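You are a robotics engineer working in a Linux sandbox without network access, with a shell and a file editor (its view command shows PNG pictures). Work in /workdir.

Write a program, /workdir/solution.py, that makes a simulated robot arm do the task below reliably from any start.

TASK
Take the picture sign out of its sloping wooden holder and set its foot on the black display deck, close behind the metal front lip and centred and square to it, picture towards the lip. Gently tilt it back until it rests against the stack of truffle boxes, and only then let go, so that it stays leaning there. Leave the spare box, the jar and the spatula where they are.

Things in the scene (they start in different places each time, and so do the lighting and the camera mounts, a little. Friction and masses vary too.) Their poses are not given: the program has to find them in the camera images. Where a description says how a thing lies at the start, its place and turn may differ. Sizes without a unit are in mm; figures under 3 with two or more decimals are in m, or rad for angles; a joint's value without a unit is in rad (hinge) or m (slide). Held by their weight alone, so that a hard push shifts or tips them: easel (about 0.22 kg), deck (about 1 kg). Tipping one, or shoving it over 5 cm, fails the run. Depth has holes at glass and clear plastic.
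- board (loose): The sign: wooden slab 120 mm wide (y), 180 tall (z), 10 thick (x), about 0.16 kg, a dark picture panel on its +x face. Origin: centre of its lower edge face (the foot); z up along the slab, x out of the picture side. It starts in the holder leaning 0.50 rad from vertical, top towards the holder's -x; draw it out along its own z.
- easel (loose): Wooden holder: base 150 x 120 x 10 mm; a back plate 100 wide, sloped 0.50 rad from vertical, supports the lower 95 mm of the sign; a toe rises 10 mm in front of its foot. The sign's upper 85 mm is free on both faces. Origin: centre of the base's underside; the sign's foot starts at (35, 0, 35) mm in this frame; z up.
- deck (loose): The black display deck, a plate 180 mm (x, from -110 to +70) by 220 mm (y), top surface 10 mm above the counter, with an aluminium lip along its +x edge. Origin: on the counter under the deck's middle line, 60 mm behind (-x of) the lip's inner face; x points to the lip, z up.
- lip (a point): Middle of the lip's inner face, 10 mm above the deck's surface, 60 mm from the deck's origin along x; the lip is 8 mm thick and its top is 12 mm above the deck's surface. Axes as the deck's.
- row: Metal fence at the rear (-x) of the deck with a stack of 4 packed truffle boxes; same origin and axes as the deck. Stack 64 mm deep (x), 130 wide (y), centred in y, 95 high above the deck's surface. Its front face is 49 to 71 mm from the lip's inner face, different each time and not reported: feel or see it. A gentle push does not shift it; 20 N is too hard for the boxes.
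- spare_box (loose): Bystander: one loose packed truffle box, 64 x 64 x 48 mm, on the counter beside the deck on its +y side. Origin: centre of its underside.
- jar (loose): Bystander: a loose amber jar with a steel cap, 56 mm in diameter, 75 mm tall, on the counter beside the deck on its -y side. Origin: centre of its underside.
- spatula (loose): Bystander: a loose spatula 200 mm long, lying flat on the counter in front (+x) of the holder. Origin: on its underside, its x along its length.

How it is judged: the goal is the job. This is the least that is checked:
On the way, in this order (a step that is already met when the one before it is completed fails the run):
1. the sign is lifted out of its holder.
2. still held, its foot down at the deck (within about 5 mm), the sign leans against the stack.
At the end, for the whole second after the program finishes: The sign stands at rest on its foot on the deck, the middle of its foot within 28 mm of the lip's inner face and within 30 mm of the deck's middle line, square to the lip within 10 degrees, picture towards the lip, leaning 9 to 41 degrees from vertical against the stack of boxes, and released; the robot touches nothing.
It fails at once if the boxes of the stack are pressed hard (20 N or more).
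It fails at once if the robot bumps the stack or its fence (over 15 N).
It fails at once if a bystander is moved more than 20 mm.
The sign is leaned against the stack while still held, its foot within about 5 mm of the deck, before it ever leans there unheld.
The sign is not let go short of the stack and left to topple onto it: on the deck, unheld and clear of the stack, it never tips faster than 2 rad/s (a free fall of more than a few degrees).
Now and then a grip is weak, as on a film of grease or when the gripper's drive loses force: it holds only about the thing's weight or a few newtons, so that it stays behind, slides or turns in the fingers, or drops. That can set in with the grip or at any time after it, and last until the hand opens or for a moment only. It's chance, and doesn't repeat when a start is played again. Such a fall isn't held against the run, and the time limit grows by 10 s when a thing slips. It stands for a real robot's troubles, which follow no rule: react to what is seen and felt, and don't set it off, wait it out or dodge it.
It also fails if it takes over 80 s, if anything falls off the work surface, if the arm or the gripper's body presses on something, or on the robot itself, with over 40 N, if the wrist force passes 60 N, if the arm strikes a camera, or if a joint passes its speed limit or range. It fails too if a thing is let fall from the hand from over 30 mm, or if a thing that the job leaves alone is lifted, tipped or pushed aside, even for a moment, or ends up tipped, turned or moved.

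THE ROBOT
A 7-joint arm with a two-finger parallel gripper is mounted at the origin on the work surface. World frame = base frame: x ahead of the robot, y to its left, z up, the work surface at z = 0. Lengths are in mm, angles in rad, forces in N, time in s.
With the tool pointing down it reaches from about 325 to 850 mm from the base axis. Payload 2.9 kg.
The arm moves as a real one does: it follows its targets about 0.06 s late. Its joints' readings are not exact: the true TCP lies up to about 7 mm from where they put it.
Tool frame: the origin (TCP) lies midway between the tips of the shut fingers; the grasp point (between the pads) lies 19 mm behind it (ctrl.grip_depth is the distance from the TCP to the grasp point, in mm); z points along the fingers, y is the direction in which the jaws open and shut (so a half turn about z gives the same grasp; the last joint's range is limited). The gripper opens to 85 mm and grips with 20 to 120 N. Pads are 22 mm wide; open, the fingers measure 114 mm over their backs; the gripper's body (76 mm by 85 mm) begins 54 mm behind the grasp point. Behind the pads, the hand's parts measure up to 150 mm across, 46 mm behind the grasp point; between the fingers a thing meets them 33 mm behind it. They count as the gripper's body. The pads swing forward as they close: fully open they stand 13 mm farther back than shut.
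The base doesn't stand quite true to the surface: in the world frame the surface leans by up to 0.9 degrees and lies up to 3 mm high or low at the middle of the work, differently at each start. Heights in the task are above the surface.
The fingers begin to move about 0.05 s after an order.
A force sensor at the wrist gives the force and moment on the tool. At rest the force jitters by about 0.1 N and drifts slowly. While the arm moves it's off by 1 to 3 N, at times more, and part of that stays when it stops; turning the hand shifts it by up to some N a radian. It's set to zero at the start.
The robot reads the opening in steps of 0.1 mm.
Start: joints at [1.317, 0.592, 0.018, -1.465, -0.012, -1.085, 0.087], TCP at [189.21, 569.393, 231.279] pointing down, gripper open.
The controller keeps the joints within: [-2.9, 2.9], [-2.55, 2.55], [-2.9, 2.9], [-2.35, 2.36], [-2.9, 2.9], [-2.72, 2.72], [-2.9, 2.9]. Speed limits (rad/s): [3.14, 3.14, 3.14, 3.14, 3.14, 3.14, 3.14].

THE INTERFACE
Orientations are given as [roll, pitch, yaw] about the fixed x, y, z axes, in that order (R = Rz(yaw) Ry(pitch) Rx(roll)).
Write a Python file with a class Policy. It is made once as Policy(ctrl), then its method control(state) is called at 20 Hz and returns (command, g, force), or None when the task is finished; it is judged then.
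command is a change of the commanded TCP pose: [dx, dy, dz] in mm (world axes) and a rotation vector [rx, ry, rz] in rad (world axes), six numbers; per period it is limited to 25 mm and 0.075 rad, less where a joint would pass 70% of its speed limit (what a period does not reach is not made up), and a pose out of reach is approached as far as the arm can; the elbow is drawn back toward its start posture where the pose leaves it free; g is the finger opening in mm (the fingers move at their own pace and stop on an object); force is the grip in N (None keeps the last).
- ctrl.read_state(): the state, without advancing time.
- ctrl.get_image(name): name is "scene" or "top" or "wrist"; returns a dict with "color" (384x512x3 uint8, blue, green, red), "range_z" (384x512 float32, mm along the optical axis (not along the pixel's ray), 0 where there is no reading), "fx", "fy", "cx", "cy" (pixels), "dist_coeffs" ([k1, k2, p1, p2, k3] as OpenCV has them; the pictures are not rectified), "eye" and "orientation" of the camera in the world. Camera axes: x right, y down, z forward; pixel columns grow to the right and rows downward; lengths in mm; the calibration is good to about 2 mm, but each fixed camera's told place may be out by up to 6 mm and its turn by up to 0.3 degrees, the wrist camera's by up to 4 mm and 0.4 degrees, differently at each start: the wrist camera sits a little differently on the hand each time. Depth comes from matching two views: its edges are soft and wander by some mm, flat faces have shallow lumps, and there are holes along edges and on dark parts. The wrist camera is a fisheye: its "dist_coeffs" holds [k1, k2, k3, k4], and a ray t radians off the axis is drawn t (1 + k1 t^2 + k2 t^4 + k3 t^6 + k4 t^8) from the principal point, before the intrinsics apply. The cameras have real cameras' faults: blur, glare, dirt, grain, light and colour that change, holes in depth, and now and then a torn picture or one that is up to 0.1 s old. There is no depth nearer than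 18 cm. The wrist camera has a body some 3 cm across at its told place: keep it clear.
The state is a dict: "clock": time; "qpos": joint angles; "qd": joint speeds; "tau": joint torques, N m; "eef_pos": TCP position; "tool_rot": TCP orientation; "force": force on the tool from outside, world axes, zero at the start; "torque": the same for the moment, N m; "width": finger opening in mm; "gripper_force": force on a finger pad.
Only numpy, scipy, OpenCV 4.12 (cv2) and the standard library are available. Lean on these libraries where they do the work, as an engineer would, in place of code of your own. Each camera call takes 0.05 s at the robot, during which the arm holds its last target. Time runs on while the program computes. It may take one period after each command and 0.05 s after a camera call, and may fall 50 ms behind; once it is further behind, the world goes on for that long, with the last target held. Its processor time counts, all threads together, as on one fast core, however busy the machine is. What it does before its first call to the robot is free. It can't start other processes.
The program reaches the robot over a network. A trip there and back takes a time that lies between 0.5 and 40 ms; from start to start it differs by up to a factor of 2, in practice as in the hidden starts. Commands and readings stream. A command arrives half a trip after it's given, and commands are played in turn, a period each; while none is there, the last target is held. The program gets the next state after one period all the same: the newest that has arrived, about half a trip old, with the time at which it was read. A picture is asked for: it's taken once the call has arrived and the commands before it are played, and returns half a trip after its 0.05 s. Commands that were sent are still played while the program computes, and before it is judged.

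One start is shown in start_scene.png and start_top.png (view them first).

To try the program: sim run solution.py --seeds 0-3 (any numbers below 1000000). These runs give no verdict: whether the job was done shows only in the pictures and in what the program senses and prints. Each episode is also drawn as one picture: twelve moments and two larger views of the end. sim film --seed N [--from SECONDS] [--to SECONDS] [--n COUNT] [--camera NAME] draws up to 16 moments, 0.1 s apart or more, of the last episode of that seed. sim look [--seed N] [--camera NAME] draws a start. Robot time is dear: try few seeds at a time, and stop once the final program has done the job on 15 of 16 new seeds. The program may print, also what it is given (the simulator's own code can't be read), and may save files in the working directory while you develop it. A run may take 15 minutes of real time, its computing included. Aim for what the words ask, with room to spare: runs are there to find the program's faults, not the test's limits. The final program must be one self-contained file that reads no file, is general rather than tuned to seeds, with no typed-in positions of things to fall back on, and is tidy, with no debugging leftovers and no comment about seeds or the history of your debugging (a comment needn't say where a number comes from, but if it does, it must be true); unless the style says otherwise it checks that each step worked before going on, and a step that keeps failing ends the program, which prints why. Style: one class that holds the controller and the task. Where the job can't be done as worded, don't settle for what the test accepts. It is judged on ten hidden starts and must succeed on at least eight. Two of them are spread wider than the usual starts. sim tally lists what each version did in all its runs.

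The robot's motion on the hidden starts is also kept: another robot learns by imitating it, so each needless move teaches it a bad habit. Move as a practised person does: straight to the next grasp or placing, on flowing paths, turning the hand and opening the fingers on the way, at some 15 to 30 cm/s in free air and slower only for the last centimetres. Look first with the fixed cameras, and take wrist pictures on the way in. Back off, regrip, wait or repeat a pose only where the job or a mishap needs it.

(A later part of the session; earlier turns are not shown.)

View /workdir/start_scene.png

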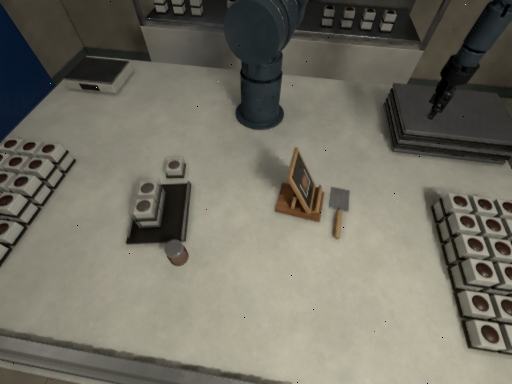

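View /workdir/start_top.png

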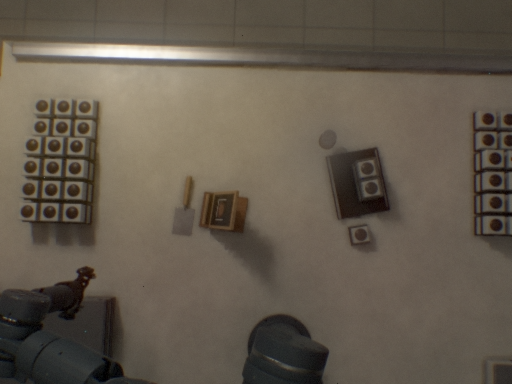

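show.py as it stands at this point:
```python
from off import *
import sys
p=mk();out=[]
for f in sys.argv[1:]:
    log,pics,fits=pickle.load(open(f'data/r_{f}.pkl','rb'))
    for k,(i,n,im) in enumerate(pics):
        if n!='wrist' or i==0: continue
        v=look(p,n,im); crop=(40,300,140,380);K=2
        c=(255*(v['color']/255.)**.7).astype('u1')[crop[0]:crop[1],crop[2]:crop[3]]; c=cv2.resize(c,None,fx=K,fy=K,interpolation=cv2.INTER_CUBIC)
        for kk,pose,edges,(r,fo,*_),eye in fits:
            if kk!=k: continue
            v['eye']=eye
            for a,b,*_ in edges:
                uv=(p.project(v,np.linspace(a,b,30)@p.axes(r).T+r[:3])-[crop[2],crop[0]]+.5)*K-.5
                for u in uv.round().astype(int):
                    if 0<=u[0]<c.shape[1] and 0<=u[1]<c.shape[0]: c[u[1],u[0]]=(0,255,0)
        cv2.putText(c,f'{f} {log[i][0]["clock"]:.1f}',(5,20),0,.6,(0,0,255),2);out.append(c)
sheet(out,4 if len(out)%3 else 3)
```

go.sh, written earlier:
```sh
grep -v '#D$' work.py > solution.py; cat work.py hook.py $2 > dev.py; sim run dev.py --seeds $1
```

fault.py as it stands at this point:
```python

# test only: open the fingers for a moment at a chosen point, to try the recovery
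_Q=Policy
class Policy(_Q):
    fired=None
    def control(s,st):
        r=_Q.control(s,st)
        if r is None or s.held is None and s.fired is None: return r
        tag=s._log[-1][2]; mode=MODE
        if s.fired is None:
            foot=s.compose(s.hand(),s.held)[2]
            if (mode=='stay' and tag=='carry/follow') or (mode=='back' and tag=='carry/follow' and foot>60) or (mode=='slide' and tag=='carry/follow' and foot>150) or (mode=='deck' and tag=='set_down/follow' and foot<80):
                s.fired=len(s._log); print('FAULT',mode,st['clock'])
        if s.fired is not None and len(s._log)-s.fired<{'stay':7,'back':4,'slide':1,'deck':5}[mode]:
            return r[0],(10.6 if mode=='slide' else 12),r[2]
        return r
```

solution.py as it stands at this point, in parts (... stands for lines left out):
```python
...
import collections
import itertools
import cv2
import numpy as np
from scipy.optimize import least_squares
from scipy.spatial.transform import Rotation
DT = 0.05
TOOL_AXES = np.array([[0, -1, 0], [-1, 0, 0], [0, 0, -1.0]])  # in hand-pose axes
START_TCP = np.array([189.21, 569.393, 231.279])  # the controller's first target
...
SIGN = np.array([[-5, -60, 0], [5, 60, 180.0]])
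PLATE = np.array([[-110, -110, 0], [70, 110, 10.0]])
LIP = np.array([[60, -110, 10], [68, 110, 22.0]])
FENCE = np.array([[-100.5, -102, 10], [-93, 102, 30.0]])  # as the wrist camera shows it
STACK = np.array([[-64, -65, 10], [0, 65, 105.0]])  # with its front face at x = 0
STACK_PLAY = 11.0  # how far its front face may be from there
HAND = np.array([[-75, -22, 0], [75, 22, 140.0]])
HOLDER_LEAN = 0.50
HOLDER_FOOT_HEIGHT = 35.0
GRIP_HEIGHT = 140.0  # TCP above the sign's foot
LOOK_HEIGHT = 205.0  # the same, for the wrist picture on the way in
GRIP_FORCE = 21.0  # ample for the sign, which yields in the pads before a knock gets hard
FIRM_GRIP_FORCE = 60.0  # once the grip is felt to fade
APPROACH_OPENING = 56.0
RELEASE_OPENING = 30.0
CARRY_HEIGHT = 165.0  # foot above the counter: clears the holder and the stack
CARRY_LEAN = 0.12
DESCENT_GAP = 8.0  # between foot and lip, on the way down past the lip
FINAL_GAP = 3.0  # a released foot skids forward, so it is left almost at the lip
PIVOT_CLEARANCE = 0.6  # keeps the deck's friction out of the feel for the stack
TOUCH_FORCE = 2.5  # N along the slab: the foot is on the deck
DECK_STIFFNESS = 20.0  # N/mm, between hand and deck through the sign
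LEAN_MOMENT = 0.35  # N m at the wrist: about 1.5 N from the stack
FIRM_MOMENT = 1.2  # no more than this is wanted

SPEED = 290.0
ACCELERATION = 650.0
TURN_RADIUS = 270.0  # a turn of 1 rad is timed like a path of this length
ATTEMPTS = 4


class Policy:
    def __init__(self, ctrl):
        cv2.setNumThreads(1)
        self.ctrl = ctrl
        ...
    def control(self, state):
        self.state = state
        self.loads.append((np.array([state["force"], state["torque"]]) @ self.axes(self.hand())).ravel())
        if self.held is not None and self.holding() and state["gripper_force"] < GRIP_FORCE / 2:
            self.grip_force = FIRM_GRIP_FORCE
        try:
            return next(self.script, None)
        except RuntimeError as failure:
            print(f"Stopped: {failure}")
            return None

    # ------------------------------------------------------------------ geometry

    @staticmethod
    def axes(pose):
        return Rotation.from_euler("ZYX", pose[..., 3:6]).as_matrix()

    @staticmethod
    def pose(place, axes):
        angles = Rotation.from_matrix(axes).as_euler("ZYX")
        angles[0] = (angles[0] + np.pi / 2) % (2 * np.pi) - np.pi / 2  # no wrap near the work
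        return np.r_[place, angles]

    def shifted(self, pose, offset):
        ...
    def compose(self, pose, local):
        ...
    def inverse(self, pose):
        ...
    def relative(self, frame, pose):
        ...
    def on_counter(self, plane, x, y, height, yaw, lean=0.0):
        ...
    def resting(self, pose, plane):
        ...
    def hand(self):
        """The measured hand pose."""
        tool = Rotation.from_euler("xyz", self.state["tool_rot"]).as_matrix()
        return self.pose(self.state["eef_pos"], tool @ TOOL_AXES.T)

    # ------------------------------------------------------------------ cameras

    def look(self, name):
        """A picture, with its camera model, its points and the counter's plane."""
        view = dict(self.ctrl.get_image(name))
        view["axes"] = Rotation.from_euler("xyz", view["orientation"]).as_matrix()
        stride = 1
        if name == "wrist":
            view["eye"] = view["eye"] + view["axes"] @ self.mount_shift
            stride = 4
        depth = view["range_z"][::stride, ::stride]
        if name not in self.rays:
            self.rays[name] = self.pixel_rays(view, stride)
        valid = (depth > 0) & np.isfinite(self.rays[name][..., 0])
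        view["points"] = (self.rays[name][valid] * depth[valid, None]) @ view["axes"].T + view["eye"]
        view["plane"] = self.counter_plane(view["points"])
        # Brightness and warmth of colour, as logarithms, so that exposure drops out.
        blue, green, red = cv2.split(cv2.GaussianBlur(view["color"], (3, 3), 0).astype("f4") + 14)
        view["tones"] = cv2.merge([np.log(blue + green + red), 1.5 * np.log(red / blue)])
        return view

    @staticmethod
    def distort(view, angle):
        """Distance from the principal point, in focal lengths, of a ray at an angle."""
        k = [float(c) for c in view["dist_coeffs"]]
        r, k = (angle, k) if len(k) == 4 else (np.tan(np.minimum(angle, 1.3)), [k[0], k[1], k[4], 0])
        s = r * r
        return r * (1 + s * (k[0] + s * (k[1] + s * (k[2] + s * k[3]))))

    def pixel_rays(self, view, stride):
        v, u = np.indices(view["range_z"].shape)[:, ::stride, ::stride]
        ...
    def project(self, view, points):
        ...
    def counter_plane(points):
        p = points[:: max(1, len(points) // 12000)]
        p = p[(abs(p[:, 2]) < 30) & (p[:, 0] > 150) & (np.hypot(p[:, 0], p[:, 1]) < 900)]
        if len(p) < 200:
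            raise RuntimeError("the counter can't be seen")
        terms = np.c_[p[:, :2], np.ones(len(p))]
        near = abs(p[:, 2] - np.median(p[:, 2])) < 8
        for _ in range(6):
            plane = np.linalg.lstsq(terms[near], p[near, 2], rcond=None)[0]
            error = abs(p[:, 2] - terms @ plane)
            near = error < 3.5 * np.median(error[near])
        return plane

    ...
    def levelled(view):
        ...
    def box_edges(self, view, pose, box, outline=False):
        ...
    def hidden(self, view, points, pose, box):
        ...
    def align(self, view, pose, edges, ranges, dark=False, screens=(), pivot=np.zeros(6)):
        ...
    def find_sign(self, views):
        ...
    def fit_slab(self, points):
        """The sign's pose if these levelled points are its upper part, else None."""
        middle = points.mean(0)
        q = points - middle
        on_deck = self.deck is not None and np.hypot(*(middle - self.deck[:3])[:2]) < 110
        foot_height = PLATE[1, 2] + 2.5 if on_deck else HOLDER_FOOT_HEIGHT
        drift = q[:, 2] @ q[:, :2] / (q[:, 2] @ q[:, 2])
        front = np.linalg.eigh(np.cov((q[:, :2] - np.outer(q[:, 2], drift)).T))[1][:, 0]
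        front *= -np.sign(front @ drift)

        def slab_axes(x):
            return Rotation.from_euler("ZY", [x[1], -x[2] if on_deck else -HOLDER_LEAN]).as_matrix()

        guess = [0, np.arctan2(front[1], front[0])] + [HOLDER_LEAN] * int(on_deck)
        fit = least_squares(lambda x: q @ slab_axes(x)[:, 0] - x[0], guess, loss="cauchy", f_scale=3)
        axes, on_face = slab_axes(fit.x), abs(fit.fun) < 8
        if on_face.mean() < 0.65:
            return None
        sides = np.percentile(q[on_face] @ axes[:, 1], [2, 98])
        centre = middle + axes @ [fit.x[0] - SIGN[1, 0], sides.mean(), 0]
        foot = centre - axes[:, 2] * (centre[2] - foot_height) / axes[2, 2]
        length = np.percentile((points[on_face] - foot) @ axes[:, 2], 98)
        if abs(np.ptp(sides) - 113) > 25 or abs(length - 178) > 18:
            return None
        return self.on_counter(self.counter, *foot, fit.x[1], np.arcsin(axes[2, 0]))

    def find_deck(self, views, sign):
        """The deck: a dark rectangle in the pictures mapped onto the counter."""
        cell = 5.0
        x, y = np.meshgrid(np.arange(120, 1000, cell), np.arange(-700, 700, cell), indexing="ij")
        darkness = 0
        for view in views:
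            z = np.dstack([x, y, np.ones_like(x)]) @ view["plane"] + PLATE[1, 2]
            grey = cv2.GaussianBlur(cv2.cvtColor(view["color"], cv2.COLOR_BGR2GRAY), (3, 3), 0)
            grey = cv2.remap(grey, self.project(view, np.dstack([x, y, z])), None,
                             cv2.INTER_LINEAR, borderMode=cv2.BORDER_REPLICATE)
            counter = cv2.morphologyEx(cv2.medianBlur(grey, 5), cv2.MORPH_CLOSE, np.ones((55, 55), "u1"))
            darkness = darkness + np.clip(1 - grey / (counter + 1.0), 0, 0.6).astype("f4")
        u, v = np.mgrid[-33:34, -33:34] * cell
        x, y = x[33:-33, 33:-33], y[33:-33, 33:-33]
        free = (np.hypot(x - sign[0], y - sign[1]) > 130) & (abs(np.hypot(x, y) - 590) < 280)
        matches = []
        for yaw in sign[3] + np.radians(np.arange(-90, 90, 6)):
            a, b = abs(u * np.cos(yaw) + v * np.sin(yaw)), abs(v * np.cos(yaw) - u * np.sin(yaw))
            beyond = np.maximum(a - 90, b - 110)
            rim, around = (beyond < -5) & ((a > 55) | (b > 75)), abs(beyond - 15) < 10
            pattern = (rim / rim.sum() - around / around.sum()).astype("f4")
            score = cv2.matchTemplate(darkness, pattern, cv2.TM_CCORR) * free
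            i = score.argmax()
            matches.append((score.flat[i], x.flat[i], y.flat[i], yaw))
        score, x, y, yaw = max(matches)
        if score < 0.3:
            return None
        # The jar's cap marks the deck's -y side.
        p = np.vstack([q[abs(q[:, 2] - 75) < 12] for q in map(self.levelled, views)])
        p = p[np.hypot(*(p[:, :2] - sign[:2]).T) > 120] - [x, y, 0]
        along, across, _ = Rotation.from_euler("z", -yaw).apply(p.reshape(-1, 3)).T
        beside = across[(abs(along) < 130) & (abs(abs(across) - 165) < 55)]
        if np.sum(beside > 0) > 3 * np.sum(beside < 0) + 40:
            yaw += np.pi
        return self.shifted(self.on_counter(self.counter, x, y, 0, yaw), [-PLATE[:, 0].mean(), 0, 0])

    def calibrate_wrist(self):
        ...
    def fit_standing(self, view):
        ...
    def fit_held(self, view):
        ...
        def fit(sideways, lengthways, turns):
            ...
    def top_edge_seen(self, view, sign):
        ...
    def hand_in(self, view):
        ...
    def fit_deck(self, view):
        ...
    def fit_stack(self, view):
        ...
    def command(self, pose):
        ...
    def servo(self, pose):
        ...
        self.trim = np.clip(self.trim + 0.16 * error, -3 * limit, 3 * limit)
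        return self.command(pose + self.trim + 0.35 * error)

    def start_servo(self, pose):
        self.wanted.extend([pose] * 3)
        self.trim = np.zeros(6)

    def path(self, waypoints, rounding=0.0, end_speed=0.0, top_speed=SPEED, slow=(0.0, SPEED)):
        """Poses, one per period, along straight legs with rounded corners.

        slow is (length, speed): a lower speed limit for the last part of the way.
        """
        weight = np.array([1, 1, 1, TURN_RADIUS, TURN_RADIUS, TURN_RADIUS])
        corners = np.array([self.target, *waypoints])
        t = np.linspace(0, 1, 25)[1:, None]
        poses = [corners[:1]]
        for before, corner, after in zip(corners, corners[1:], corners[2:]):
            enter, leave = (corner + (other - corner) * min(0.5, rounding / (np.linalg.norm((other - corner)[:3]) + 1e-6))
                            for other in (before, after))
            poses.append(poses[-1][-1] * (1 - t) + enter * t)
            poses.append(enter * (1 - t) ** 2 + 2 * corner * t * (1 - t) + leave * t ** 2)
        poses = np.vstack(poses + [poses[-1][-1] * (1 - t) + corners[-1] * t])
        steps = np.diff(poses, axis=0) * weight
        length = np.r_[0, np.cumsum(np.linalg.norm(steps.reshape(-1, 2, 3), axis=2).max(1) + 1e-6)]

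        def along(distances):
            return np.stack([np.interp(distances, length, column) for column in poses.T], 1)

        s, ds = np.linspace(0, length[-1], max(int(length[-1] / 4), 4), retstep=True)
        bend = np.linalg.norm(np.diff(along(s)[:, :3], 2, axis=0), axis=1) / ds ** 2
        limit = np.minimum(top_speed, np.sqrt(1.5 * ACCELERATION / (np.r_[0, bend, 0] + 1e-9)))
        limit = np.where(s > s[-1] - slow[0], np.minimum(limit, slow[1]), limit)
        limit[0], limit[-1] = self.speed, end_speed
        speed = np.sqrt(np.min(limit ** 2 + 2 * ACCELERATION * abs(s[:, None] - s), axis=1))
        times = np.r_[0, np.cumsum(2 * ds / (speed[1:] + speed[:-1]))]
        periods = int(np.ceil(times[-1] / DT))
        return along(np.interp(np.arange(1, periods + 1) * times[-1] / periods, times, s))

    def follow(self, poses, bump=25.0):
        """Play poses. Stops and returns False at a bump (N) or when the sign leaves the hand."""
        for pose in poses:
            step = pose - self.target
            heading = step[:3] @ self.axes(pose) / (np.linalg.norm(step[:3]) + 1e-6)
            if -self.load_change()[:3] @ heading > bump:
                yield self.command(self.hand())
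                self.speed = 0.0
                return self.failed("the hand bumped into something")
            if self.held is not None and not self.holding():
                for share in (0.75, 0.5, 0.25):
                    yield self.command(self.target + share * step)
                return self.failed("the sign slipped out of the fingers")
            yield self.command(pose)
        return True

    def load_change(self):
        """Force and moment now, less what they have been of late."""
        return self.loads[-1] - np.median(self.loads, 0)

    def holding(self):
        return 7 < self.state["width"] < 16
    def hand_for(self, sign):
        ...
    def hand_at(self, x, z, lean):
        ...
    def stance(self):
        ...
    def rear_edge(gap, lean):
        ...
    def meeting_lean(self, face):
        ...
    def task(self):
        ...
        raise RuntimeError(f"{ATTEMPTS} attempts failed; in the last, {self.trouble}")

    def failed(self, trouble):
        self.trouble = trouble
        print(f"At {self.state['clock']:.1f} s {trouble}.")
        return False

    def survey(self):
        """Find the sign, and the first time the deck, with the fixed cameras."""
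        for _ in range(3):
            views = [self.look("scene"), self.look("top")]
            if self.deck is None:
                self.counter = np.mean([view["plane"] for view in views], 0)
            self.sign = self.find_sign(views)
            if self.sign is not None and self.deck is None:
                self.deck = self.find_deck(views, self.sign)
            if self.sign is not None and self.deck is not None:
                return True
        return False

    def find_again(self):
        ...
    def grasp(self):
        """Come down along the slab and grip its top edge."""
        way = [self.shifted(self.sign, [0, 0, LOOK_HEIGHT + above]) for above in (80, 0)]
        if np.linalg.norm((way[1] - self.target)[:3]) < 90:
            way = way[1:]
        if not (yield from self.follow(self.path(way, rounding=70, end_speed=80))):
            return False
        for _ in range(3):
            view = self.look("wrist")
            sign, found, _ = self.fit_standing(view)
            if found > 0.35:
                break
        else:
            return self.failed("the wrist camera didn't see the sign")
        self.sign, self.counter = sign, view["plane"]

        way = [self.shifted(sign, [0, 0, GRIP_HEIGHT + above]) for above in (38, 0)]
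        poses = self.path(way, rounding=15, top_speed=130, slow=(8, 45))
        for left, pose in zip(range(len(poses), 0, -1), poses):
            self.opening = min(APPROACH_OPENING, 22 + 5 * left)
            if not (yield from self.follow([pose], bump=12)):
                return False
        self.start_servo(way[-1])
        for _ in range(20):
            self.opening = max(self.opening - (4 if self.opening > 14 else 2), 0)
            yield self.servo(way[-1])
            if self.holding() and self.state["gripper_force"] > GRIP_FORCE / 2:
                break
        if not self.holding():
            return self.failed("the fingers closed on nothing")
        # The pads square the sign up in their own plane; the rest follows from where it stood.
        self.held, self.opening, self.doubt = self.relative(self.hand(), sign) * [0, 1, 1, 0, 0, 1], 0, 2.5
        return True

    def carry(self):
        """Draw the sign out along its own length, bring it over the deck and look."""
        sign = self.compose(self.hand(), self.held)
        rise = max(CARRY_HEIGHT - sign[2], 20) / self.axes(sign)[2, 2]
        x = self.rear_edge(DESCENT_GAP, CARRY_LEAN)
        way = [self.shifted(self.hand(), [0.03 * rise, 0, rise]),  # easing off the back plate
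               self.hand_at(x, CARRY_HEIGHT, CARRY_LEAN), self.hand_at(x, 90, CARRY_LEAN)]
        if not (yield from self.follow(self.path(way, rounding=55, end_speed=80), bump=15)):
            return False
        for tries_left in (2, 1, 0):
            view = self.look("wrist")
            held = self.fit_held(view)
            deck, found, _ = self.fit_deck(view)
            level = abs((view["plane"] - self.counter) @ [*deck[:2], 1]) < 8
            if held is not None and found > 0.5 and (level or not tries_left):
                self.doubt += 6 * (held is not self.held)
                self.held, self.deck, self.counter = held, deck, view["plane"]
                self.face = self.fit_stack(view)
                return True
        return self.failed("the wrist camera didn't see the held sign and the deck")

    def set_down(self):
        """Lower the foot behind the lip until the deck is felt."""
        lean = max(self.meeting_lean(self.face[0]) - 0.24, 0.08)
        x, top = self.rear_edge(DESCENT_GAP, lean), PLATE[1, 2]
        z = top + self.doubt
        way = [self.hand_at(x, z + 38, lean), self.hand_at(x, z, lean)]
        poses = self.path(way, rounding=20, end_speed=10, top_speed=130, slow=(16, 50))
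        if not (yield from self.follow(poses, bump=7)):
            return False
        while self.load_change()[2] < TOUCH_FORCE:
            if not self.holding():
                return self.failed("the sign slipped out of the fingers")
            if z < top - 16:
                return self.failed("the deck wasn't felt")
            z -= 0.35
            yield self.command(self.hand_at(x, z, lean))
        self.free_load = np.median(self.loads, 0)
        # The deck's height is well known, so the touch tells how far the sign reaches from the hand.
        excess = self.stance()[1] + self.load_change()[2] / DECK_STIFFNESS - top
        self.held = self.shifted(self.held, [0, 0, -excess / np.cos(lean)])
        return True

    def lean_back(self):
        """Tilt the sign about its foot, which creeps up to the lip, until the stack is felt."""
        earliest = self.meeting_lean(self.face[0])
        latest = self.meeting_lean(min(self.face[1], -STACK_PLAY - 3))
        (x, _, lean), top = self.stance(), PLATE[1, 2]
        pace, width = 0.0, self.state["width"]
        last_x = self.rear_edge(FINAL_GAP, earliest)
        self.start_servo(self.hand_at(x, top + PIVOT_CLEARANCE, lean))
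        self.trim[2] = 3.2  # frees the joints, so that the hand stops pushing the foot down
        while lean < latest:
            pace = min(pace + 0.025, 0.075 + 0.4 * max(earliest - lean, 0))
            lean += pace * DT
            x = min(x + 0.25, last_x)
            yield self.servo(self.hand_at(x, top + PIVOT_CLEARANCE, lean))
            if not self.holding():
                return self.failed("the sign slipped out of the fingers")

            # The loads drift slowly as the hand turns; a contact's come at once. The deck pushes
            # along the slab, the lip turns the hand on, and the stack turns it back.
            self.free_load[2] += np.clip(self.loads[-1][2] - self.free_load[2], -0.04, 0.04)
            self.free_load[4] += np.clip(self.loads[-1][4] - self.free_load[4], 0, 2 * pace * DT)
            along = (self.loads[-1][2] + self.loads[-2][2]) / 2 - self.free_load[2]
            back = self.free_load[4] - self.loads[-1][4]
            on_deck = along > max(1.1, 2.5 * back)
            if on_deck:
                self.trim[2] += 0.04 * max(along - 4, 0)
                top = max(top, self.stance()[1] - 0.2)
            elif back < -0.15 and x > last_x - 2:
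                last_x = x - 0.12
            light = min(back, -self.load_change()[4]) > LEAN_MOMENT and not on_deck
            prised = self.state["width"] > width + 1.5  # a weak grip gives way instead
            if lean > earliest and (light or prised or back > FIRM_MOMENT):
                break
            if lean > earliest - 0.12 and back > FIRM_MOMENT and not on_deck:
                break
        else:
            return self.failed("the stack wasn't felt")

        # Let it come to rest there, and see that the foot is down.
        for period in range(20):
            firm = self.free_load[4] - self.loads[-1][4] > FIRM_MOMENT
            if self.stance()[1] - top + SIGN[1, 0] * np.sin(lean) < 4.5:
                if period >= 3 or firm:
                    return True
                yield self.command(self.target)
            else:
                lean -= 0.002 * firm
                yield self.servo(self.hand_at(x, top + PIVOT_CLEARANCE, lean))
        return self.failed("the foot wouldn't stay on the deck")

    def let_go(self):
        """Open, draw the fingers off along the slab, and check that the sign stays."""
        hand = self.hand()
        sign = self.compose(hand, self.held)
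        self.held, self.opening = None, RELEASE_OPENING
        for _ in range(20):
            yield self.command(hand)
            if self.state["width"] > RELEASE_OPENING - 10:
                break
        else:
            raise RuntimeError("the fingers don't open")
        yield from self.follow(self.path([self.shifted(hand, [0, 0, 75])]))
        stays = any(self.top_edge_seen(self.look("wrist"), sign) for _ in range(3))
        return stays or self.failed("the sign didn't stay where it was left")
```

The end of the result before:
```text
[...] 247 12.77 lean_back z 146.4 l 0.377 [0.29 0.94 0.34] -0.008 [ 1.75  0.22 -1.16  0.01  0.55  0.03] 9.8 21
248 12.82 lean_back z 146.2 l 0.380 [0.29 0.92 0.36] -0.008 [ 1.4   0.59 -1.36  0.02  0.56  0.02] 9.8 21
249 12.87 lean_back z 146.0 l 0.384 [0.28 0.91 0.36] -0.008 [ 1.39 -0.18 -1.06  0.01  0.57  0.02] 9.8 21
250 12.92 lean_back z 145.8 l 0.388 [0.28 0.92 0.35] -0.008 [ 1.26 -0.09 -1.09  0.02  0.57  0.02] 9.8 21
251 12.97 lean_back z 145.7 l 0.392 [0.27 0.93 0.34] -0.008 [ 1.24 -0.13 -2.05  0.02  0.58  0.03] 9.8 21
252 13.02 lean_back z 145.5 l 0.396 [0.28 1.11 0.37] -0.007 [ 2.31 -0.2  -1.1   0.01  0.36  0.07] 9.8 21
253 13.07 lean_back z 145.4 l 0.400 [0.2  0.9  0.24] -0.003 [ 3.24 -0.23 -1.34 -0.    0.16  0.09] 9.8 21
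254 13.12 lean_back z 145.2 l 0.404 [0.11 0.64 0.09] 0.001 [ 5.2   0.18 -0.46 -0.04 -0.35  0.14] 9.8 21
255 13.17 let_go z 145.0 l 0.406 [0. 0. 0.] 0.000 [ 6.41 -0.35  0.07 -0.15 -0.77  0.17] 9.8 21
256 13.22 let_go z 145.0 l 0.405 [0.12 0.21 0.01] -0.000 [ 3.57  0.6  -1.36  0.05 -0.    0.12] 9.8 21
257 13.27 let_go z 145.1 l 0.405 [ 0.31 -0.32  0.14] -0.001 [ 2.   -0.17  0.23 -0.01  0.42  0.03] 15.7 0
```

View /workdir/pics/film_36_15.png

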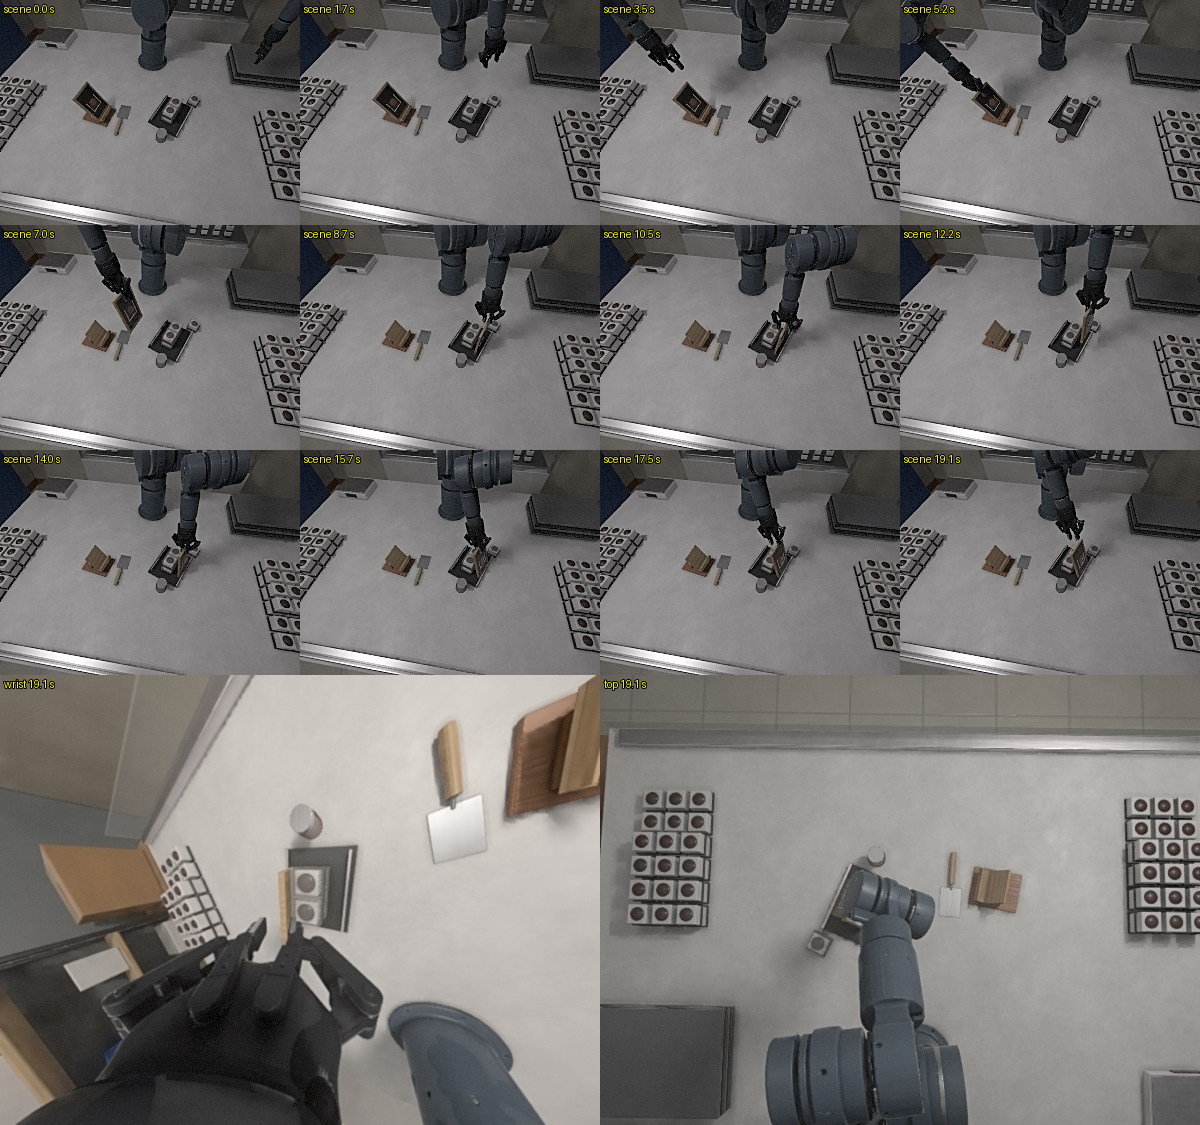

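```bash
cd /workdir; sim film --seed 15 --from 8.3 --to 11.3 --n 16 --camera wrist; python3 show.py 15106343
```

View /workdir/pics/d.png

```text
picture: /workdir/pics/part_1_15.png
```

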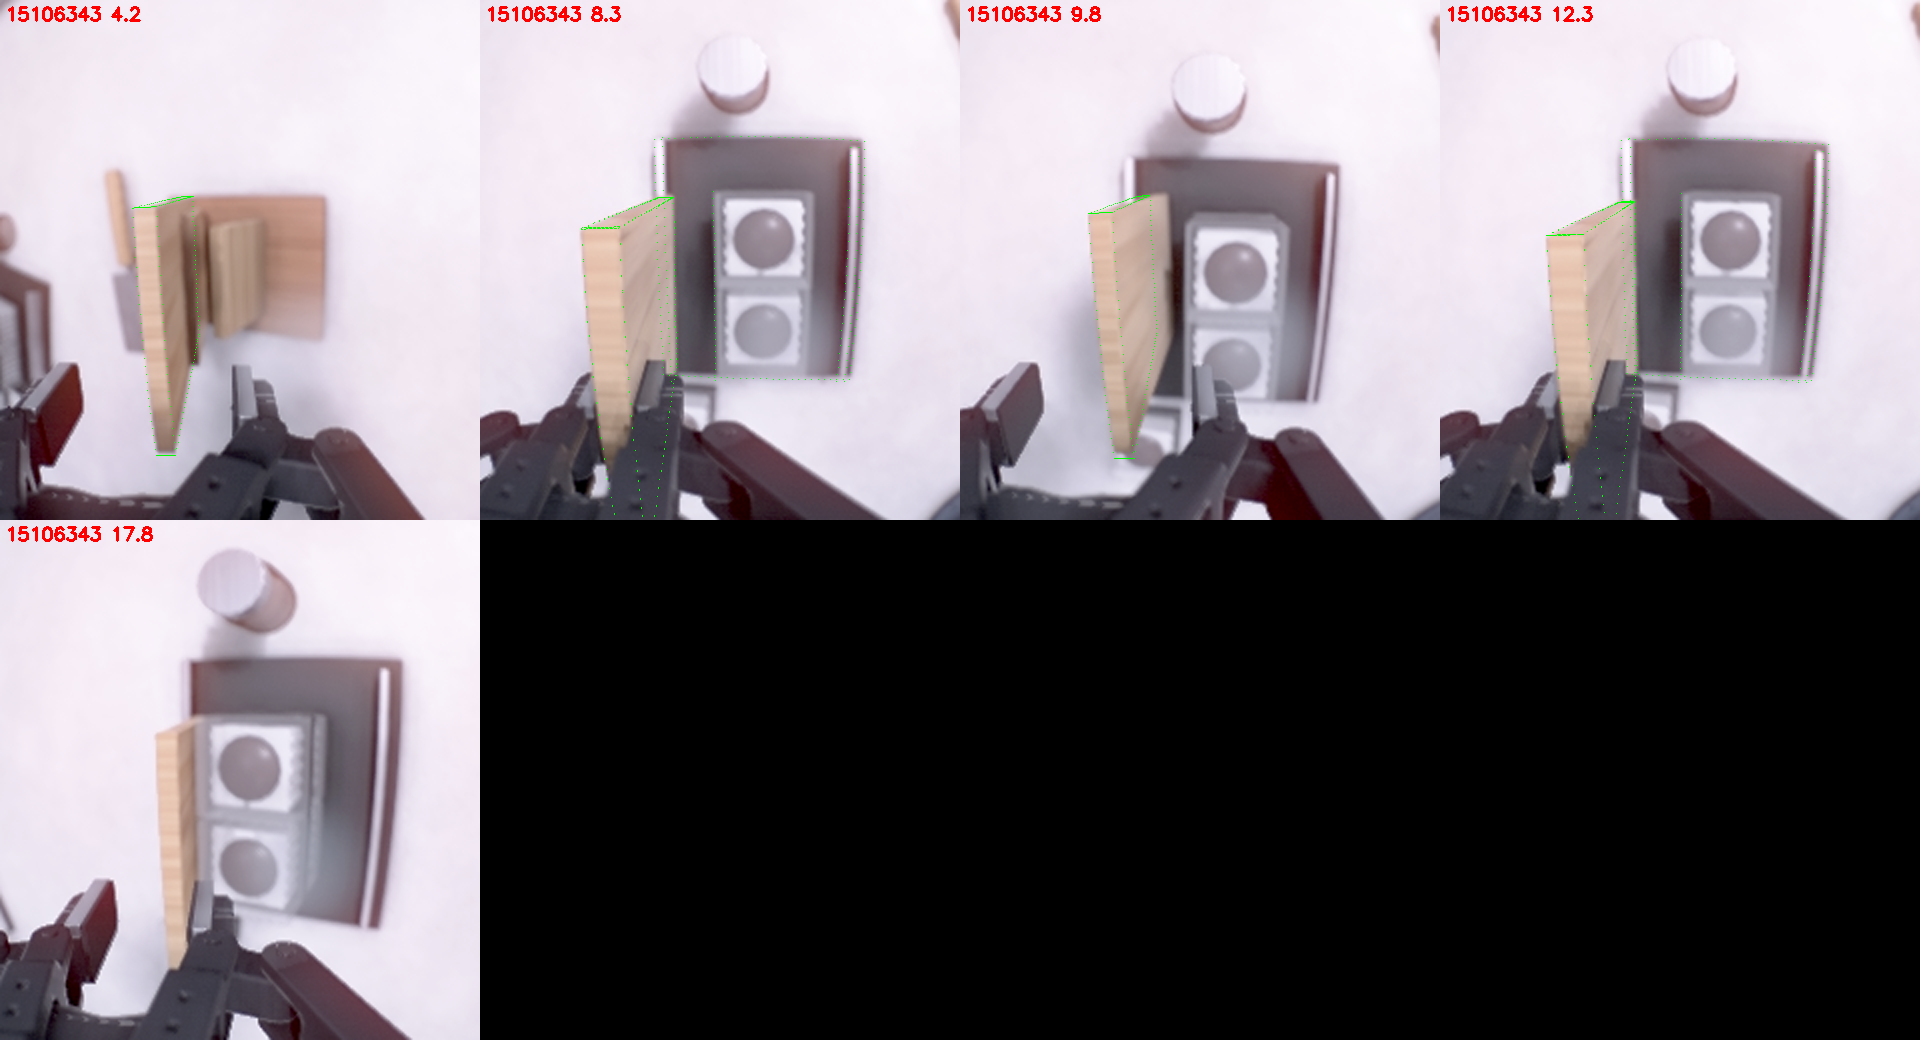

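```bash
cd /workdir; python3 - <<'E'
s=open('work.py').read()
def rep(a,b,n=1):
    global s
    assert s.count(a)==n,(a,s.count(a)); s=s.replace(a,b)
def cut(a,b,new):
    global s
    i=s.index(a);j=s.index(b,i) if b else len(s); s=s[:i]+new+s[j:]
rep('self.failed("the sign slipped out of the fingers")','self.lost()',3)
rep("    def survey(",'''    def lost(self):
        self.held = None
        return self.failed("the sign slipped out of the fingers")

    def survey(''')
rep("np.arange(120, 1000, cell), np.arange(-700, 700, cell)","np.arange(50, 1020, cell), np.arange(-740, 740, cell)")
rep("ATTEMPTS = 4","NEAREST_REACH = 380.0  # paths bend round the base at this distance\nATTEMPTS = 5")
cut("    def look(","    @staticmethod\n    def distort",'''    def look(self, name):
        """A picture, with its camera model, its points and the counter's plane."""
        stride = 4 if name == "wrist" else 1
        for _ in range(3):
            view = dict(self.ctrl.get_image(name))
            view["axes"] = Rotation.from_euler("xyz", view["orientation"]).as_matrix()
            if name == "wrist":
                view["eye"] = view["eye"] + view["axes"] @ self.mount_shift
            if name not in self.rays:
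                self.rays[name] = self.pixel_rays(view, stride)
            rays, depth = self.rays[name], view["range_z"][::stride, ::stride]
            valid = (depth > 0) & np.isfinite(rays[..., 0])
            view["points"] = (rays[valid] * depth[valid, None]) @ view["axes"].T + view["eye"]
            view["plane"] = self.counter_plane(view["points"])
            if view["plane"] is not None:
                break
        else:
            raise RuntimeError(f"the {name} camera doesn't see the counter")
        # Brightness and warmth of colour, as logarithms, so that exposure drops out.
        blue, green, red = cv2.split(cv2.GaussianBlur(view["color"], (3, 3), 0).astype("f4") + 14)
        view["tones"] = cv2.merge([np.log(blue + green + red), 1.5 * np.log(red / blue)])
        return view

''')
rep('''            raise RuntimeError("the counter can't be seen")''',"            return None")
cut("        for before, corner, after in zip","        steps = np.diff(poses",'''        for before, corner, after in zip(corners, corners[1:], corners[2:]):
            enter, leave = (corner + leg * rounding / max(np.linalg.norm(leg[:3]), 2 * rounding)
                            for leg in (before - corner, after - corner))
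            poses.append(poses[-1][-1] * (1 - t) + enter * t)
            poses.append(enter * (1 - t) ** 2 + 2 * corner * t * (1 - t) + leave * t ** 2)
        poses = np.vstack(poses + [poses[-1][-1] * (1 - t) + corners[-1] * t])
        nearest = min(NEAREST_REACH, *np.hypot(*corners[:, :2].T))
        poses[:, :2] *= np.maximum(1, nearest / np.hypot(*poses[:, :2].T))[:, None]
''')
rep("def path(self, waypoints, rounding=0.0,","def path(self, waypoints, rounding=15.0,")
rep("self.path(way, rounding=15, top_speed","self.path(way, top_speed")
rep("    def load_change(",'''    def travel(self, way, rounding, bump):
        """A long move that flows into a descent. Makes up for what the arm didn't reach."""
        if not (yield from self.follow(self.path(way, rounding, end_speed=80), bump)):
            return False
        behind = self.relative(self.target, self.hand())
        print('   behind', behind.round(2))#D
        if np.all(abs(behind) < [12, 12, 40, 0.06, 0.06, 0.06]):
            return True
        for _ in range(6):
            yield self.command(self.target)
        self.target = self.hand()
        return (yield from self.follow(self.path(way[-1:]), bump))

    def load_change(''')
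rep("self.follow(self.path(way, rounding=70, end_speed=80))","self.travel(way, rounding=70, bump=25)")
rep("self.follow(self.path(way, rounding=55, end_speed=80), bump=15)","self.travel(way, rounding=55, bump=15)")
cut("        # Let it come to rest there","    def let_go",'''        # See that the foot is down, then hold still while the sign rests there.
        for _ in range(20):
            if self.stance()[1] - top + SIGN[1, 0] * np.sin(lean) < 4.3:
                break
            lean -= 0.002 * (self.free_load[4] - self.loads[-1][4] > FIRM_MOMENT)
            yield self.servo(self.hand_at(x, top + PIVOT_CLEARANCE, lean))
        else:
            return self.failed("the foot wouldn't stay on the deck")
        for period in range(6):
            if self.free_load[4] - self.loads[-1][4] > 1.5 * FIRM_MOMENT:
                break
            yield self.command(self.hand() if period == 2 else self.target)
        print('   seated', _, period, round(self.stance()[1] - top, 1), 'back', (self.free_load[4] - np.array(self.loads)[:, 4]).round(1), 'Fx', (np.array(self.loads)[:, 0] - self.free_load[0]).max().round(1))#D
        return self.holding() or self.lost()

''')
rep('''            yield self.command(hand)
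            if self.state["width"] > RELEASE''','''            yield self.command(self.target)
            if self.state["width"] > RELEASE''')
open('work.py','w').write(s)
f=open('fault.py').read()
f=f.replace("or (mode=='deck'","or (mode=='tilt' and tag=='lean_back' and s.stance()[2]>.2) or (mode=='deck'").replace("'deck':5","'deck':5,'tilt':8").replace("else 12)","else 25)")
f=f.replace("        if r is None or s.held","        if r is not None and 20<len(s._log)<24: r=(r[0]*.3,)+r[1:]\n        if r is None or s.held")
open('fault.py','w').write("MODE='tilt'\n"+f)
E
bash go.sh 14 fault.py; bash go.sh 20-27 | grep -v warmth
```

```text
seed 14: ran (20.42 s)
  peaks (forces smoothed over 0.04 s; joint_speed as a share of its limit): {'wrist_N': 7.76, 'joint_speed': 0.36}
  printed:
       behind [16.56 15.15 -3.21  0.07  0.03  0.01]
       sign [501.74  333.703  34.144   1.673  -0.494  -0.017] [-2.371 -0.652 -2.385  0.065  0.002 -0.009] 0.7009345794392523
       grip [  -1.18    -1.049 -139.269    0.       0.001   -0.001] [-0.4  0.6  1.9  0.3  0.1 -0. ]
       behind [-2.96  1.78 11.19  0.    0.01 -0.  ]
       held change [ 0.     0.589 -2.25  -0.     0.     0.004] 0.7931034482758621 0.32578027 0.7931034482758621 0.32544553
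       deck [ 452.101 -110.222    1.41     1.758    0.009   -0.012] [11.995 -4.614 -1.47  -0.06   0.003 -0.007] 0.9333333333333333 1.065428481528314
       touch 0.29 [38.61  9.63  0.17] [ 1.  -0.4  7.3  0.2 -0.3 -0. ] [ 5.7 -4.3]
    FAULT tilt 8.6083
    At 8.8 s the sign slipped out of the fingers.
       behind [-2.85  3.38  7.46 -0.01  0.03 -0.  ]
       sign [442.147 -50.017  12.563   1.768  -0.504  -0.013] [-1.702 -3.386 -0.832 -0.008  0.001  0.001] 0.8058252427184466
       grip [   0.759    0.603 -140.388   -0.002   -0.001    0.   ] [-2.8  1.1 -0.2  0.2  1.2 -0. ]
       behind [-2.28 -0.6  11.51  0.    0.   -0.  ]
       held change [ 0.    -0.904  1.501  0.     0.     0.004] 0.7758620689655172 0.317468 0.8103448275862069 0.31714398
       deck [ 451.985 -109.608    1.476    1.758    0.009   -0.013] [-0.116  0.614  0.066 -0.     0.001 -0.001] 0.9333333333333333 0.7812343482956889
       touch -3.14 [38.03  9.76  0.17] [ 0.8 -0.3  4.9  0.1 -0.2 -0. ] [ 6.3 -3.7]
       stack 0.06 0.0 [53.026  0.119 13.056  0.001 -0.471  0.   ] 0.7864710188939199
       seated 0 5 1.1 back [-0.   0.1  0.3  0.5  1.1  1.2  0.6  1.5  0.7  0.3] Fx 5.9
       warmth [0.61 0.65 0.66 0.64 0.57 0.23] 0.065878786
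    Done: the sign leans against the stack.
    data/r_15236778.pkl
seed 14 drawn, picture: /workdir/pics/film_37_14.png
1 run
seed 20: ran (13.06 s)
  peaks (forces smoothed over 0.04 s; joint_speed as a share of its limit): {'wrist_N': 8.22, 'joint_speed': 0.24}
  printed:
       behind [-3.36 -0.49 12.41 -0.01  0.   -0.01]
       sign [495.576 202.498  37.568   1.844  -0.486  -0.01 ] [ 1.694  4.94   0.42  -0.024 -0.    -0.005] 0.7864077669902912
       grip [  -0.503   -1.542 -138.176    0.       0.002   -0.004] [ 3.5 -0.2  2.5 -0.  -0.9  0.2]
       behind [-2.54 -0.54  8.04 -0.01  0.   -0.  ]
       held change [ 0.     1.312 -5.993  0.     0.     0.004] 0.7666666666666667 0.3878526 0.7833333333333333 0.38750818
       deck [ 582.461 -194.647    8.409    1.528    0.011   -0.012] [-4.97   0.503  0.677  0.079 -0.001 -0.002] 0.941747572815534 0.47439427352593466
       touch 0.1 [42.66  9.82  0.2 ] [ 0.8  0.7  3.5  0.1 -0.2  0. ] [ 3.3 -6.7]
       stack 0.073 0.0 [52.945  0.038 13.474 -0.001 -0.511  0.001] 0.871577447049976
       seated 0 5 1.3 back [-0.   0.   0.3  0.5  0.9  1.5  0.6  0.4  0.8  0.4] Fx 9.1
    Done: the sign leans against the stack.
    data/r_15255741.pkl
seed 21: ran (15.01 s)
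  peaks (forces smoothed over 0.04 s; joint_speed as a share of its limit): {'wrist_N': 9.36, 'joint_speed': 0.25}
  printed:
       behind [-1.58 -0.72 10.94 -0.01 -0.   -0.01]
       sign [ 635.816 -112.388   35.66     1.25    -0.481    0.002] [-1.866  0.804 -1.417  0.037  0.012 -0.007] 0.8653846153846154
       grip [   1.628   -0.568 -138.436    0.003    0.      -0.001] [-0.9 -2.1 -0.9 -0.1  0.3  0. ]
       behind [ 2.06  0.75  9.79 -0.   -0.    0.  ]
       held change [ 0.    -1.239  1.923  0.     0.     0.004] 0.9322033898305084 0.37546834 0.9322033898305084 0.37453964
       deck [637.353 233.944   0.167   1.217   0.012   0.001] [ 0.347  5.212 -0.846  0.004  0.006 -0.008] 0.9333333333333333 5.434831045794512
       touch -1.81 [41.87  9.81  0.16] [-0.   0.2  3.8  0.3 -0.  -0. ] [ 8. -2.]
       stack 0.05 0.0 [52.987 -0.066 13.101  0.001 -0.446 -0.001] 0.9450546072998485
       seated 0 5 1.1 back [0.  0.2 0.3 0.5 1.1 1.  0.4 0.3 0.3 0.1] Fx 5.4
    Done: the sign leans against the stack.
    data/r_15257800.pkl
seed 22: ran (13.01 s)
  peaks (forces smoothed over 0.04 s; joint_speed as a share of its limit): {'wrist_N': 7.43, 'joint_speed': 0.22}
  printed:
       behind [-3.29 -0.48 11.3  -0.01  0.   -0.01]
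       sign [599.941 235.075  29.31    1.764  -0.492  -0.005] [ 1.781  3.313 -4.807  0.021  0.006 -0.013] 0.7692307692307693
       grip [   0.374   -0.846 -138.178    0.004    0.002   -0.003] [ 3.9 -0.   4.8  0.2 -1.3 -0.1]
       behind [-0.15  1.53 11.13  0.    0.01 -0.  ]
       held change [ 0.    -1.909  2.271  0.     0.    -0.007] 0.8333333333333334 0.3527848 0.7833333333333333 0.3526477
       deck [ 554.996 -147.995   -3.259    1.623    0.009   -0.004] [ 6.342  2.051 -3.863 -0.015  0.007 -0.01 ] 0.9333333333333333 0.032561927349458064
       touch -0.27 [42.83  9.7   0.17] [ 1.5 -1.1  6.   0.  -0.5 -0. ] [ 6.7 -3.3]
       stack 0.047 0.0 [52.964  0.047 12.99  -0.001 -0.455  0.001] 0.7927896463685382
       seated 0 5 0.7 back [-0.   0.   0.3  0.5  0.9  1.5  0.7  0.6  0.9  0.7] Fx 5.4
    Done: the sign leans against the stack.
    data/r_15256325.pkl
seed 23: ran (15.66 s)
  peaks (forces smoothed over 0.04 s; joint_speed as a share of its limit): {'wrist_N': 10.4, 'joint_speed': 0.27}
  printed:
       behind [-1.9   1.99 11.1  -0.01 -0.   -0.  ]
       sign [ 651.093 -209.694   42.359    1.315   -0.487   -0.01 ] [ 4.166 -2.894  3.06  -0.003  0.007 -0.002] 0.8155339805825242
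       grip [   2.069   -1.42  -137.688    0.003    0.      -0.002] [-2.9 -1.1 -1.4 -0.2  0.6 -0. ]
       behind [ 1.38 -0.99 11.31 -0.   -0.   -0.  ]
       held change [-0.    -1.664  1.085 -0.     0.    -0.004] 0.65 0.2573304 0.6666666666666666 0.25706822
       deck [627.624 226.11    5.616   1.232   0.006  -0.012] [ 0.626  7.375  4.664  0.019  0.    -0.004] 0.9310344827586207 4.952171951220846
       touch -2.13 [39.96  9.78  0.18] [ 0.6 -0.7  4.4 -0.  -0.2 -0. ] [ 5. -5.]
       stack 0.061 0.0 [52.968 -0.023 13.249  0.001 -0.484 -0.001] 0.9204506038613829
       seated 0 5 1.1 back [ 0.   0.2  0.3  0.5  1.1  0.7  0.2  0.  -0.  -0.1] Fx 4.3
    Done: the sign leans against the stack.
    data/r_15257919.pkl
seed 24: ran (12.61 s)
  peaks (forces smoothed over 0.04 s; joint_speed as a share of its limit): {'wrist_N': 18.06, 'joint_speed': 0.31}
  printed:
       behind [-1.6  -3.36 12.26 -0.01 -0.   -0.01]
       sign [587.283 144.761  37.086   1.218  -0.516  -0.016] [ 3.764  0.638  3.886  0.01  -0.002 -0.012] 0.6153846153846154
       grip [   0.445   -1.231 -138.206    0.003    0.001   -0.004] [ 4.   0.4  3.4  0.1 -1.3  0.1]
       behind [-2.1   1.94 12.38 -0.01  0.   -0.  ]
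       held change [-0.     2.983  2.642  0.     0.     0.019] 0.7288135593220338 0.26556042 0.7627118644067796 0.26532075
       deck [ 542.191 -110.319   -1.307    1.512   -0.012   -0.018] [ 6.232  4.705  3.922 -0.011  0.    -0.01 ] 0.9326923076923077 -0.1266927978661535
       touch 0.19 [43.95  9.64  0.12] [ 1.1  0.4  7.1  0.1 -0.1  0. ] [12.1  2.1]
       stack 0.063 0.0 [52.874  0.094 12.816  0.    -0.42   0.   ] 0.7789060816779383
       seated 0 5 0.7 back [-0.   0.   0.3  0.5  1.   1.6  0.7  0.6  0.9  0.6] Fx 5.7
    Done: the sign leans against the stack.
    data/r_15271414.pkl
seed 25: ran (16.16 s)
  peaks (forces smoothed over 0.04 s; joint_speed as a share of its limit): {'wrist_N': 7.64, 'joint_speed': 0.44}
  printed:
       behind [-3.27  5.27  3.45 -0.01 -0.01  0.  ]
       sign [ 494.556 -316.176   36.398    1.717   -0.495    0.006] [ 2.281  2.811  7.49   0.035  0.002 -0.011] 0.8018018018018018
       grip [  -1.837    2.053 -139.337   -0.004   -0.      -0.002] [ 0.  -0.1  2.4 -0.2  0.  -0. ]
       behind [ 0.03 -2.12 14.16  0.    0.   -0.01]
       held change [ 0.    -0.75   0.001  0.     0.     0.   ] 0.6557377049180327 0.2818582 0.6557377049180327 0.28196797
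       deck [475.038  99.551   0.041   1.416   0.002  -0.001] [13.073  4.648  7.708 -0.056 -0.004 -0.014] 0.9405940594059405 1.0337967818300857
       touch -0.35 [41.87  9.67  0.24] [ 0.6 -0.   6.6  0.2 -0.2 -0. ] [ -0.8 -10.8]
       stack 0.061 0.0 [52.972  1.315 13.054 -0.    -0.536  0.002] 0.5016692065592618
       seated 0 5 0.2 back [-0.   0.   0.3  0.5  1.2  1.5  0.5  0.8  0.3 -0.1] Fx 5.8
    Done: the sign leans against the stack.
    data/r_15274963.pkl
seed 26: ran (15.81 s)
  peaks (forces smoothed over 0.04 s; joint_speed as a share of its limit): {'wrist_N': 4.5, 'joint_speed': 0.29}
  printed:
       behind [-3.23  2.96  8.4  -0.01 -0.   -0.  ]
       sign [ 645.932 -242.04    34.897    1.279   -0.492   -0.002] [ 1.879 -3.066  3.242  0.01   0.004 -0.005] 0.5794392523364486
       grip [   2.348   -1.573 -137.832    0.004   -0.      -0.002] [-0.8 -0.  -1.  -0.3  0.6 -0. ]
       behind [ 0.76 -1.63 12.97 -0.   -0.   -0.01]
       held change [-0.    -1.127 -1.123 -0.     0.     0.   ] 0.6612903225806451 0.30581284 0.6612903225806451 0.305309
       deck [570.995 190.919  -1.439   1.654   0.003  -0.003] [ 3.333  6.056  2.783 -0.034  0.001 -0.007] 0.9423076923076923 1.9109276203089278
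       touch -2.59 [41.24  9.77  0.25] [ 0.3 -0.1  4.6  0.2 -0.2 -0. ] [ -2.1 -12.1]
       stack 0.061 0.0 [52.99  -1.051 13.812  0.001 -0.547 -0.002] 1.2123497152356641
       seated 0 5 0.8 back [-0.   0.1  0.3  0.5  1.1  1.3  0.4  0.5  0.4  0. ] Fx 5.3
    Done: the sign leans against the stack.
    data/r_15276715.pkl
seed 27: ran (12.66 s)
  peaks (forces smoothed over 0.04 s; joint_speed as a share of its limit): {'wrist_N': 10.27, 'joint_speed': 0.22}
  printed:
       behind [ 1.35 -2.45 13.45 -0.   -0.01 -0.01]
       sign [485.282 331.829  38.205   1.309  -0.507  -0.019] [-1.815  5.041  0.414  0.008  0.004 -0.009] 0.6274509803921569
       grip [  -0.637   -0.883 -138.514    0.003    0.002   -0.002] [ 5.   0.6  5.4  0.2 -1.3  0.1]
       behind [-0.58  0.52  7.38  0.    0.    0.  ]
       held change [-0.     0.464 -0.375  0.     0.     0.   ] 0.8245614035087719 0.33960837 0.8070175438596491 0.33967367
       deck [ 488.013 -205.777   -1.097    1.391   -0.003   -0.016] [-0.274  4.496  0.286 -0.015  0.007 -0.006] 0.9213483146067416 -3.1995025943018813
       touch 0.08 [42.72  9.76  0.1 ] [ 1.3  0.6  4.8  0.2 -0.4  0. ] [14.  4.]
       stack 0.047 0.0 [52.812  0.091 12.631 -0.001 -0.386  0.001] 0.749241511825824
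       seated 0 5 0.6 back [0.  0.  0.3 0.4 0.9 1.4 0.5 0.6 0.8 0.4] Fx 5.1
    Done: the sign leans against the stack.
    data/r_15274079.pkl
seed 20 drawn, picture: /workdir/pics/film_45_20.png
seed 21 drawn, picture: /workdir/pics/film_45_21.png
seed 22 drawn, picture: /workdir/pics/film_45_22.png
seed 23 drawn, picture: /workdir/pics/film_45_23.png
seed 24 drawn, picture: /workdir/pics/film_45_24.png
seed 25 drawn, picture: /workdir/pics/film_45_25.png
seed 26 drawn, picture: /workdir/pics/film_45_26.png
seed 27 drawn, picture: /workdir/pics/film_45_27.png
8 run
```

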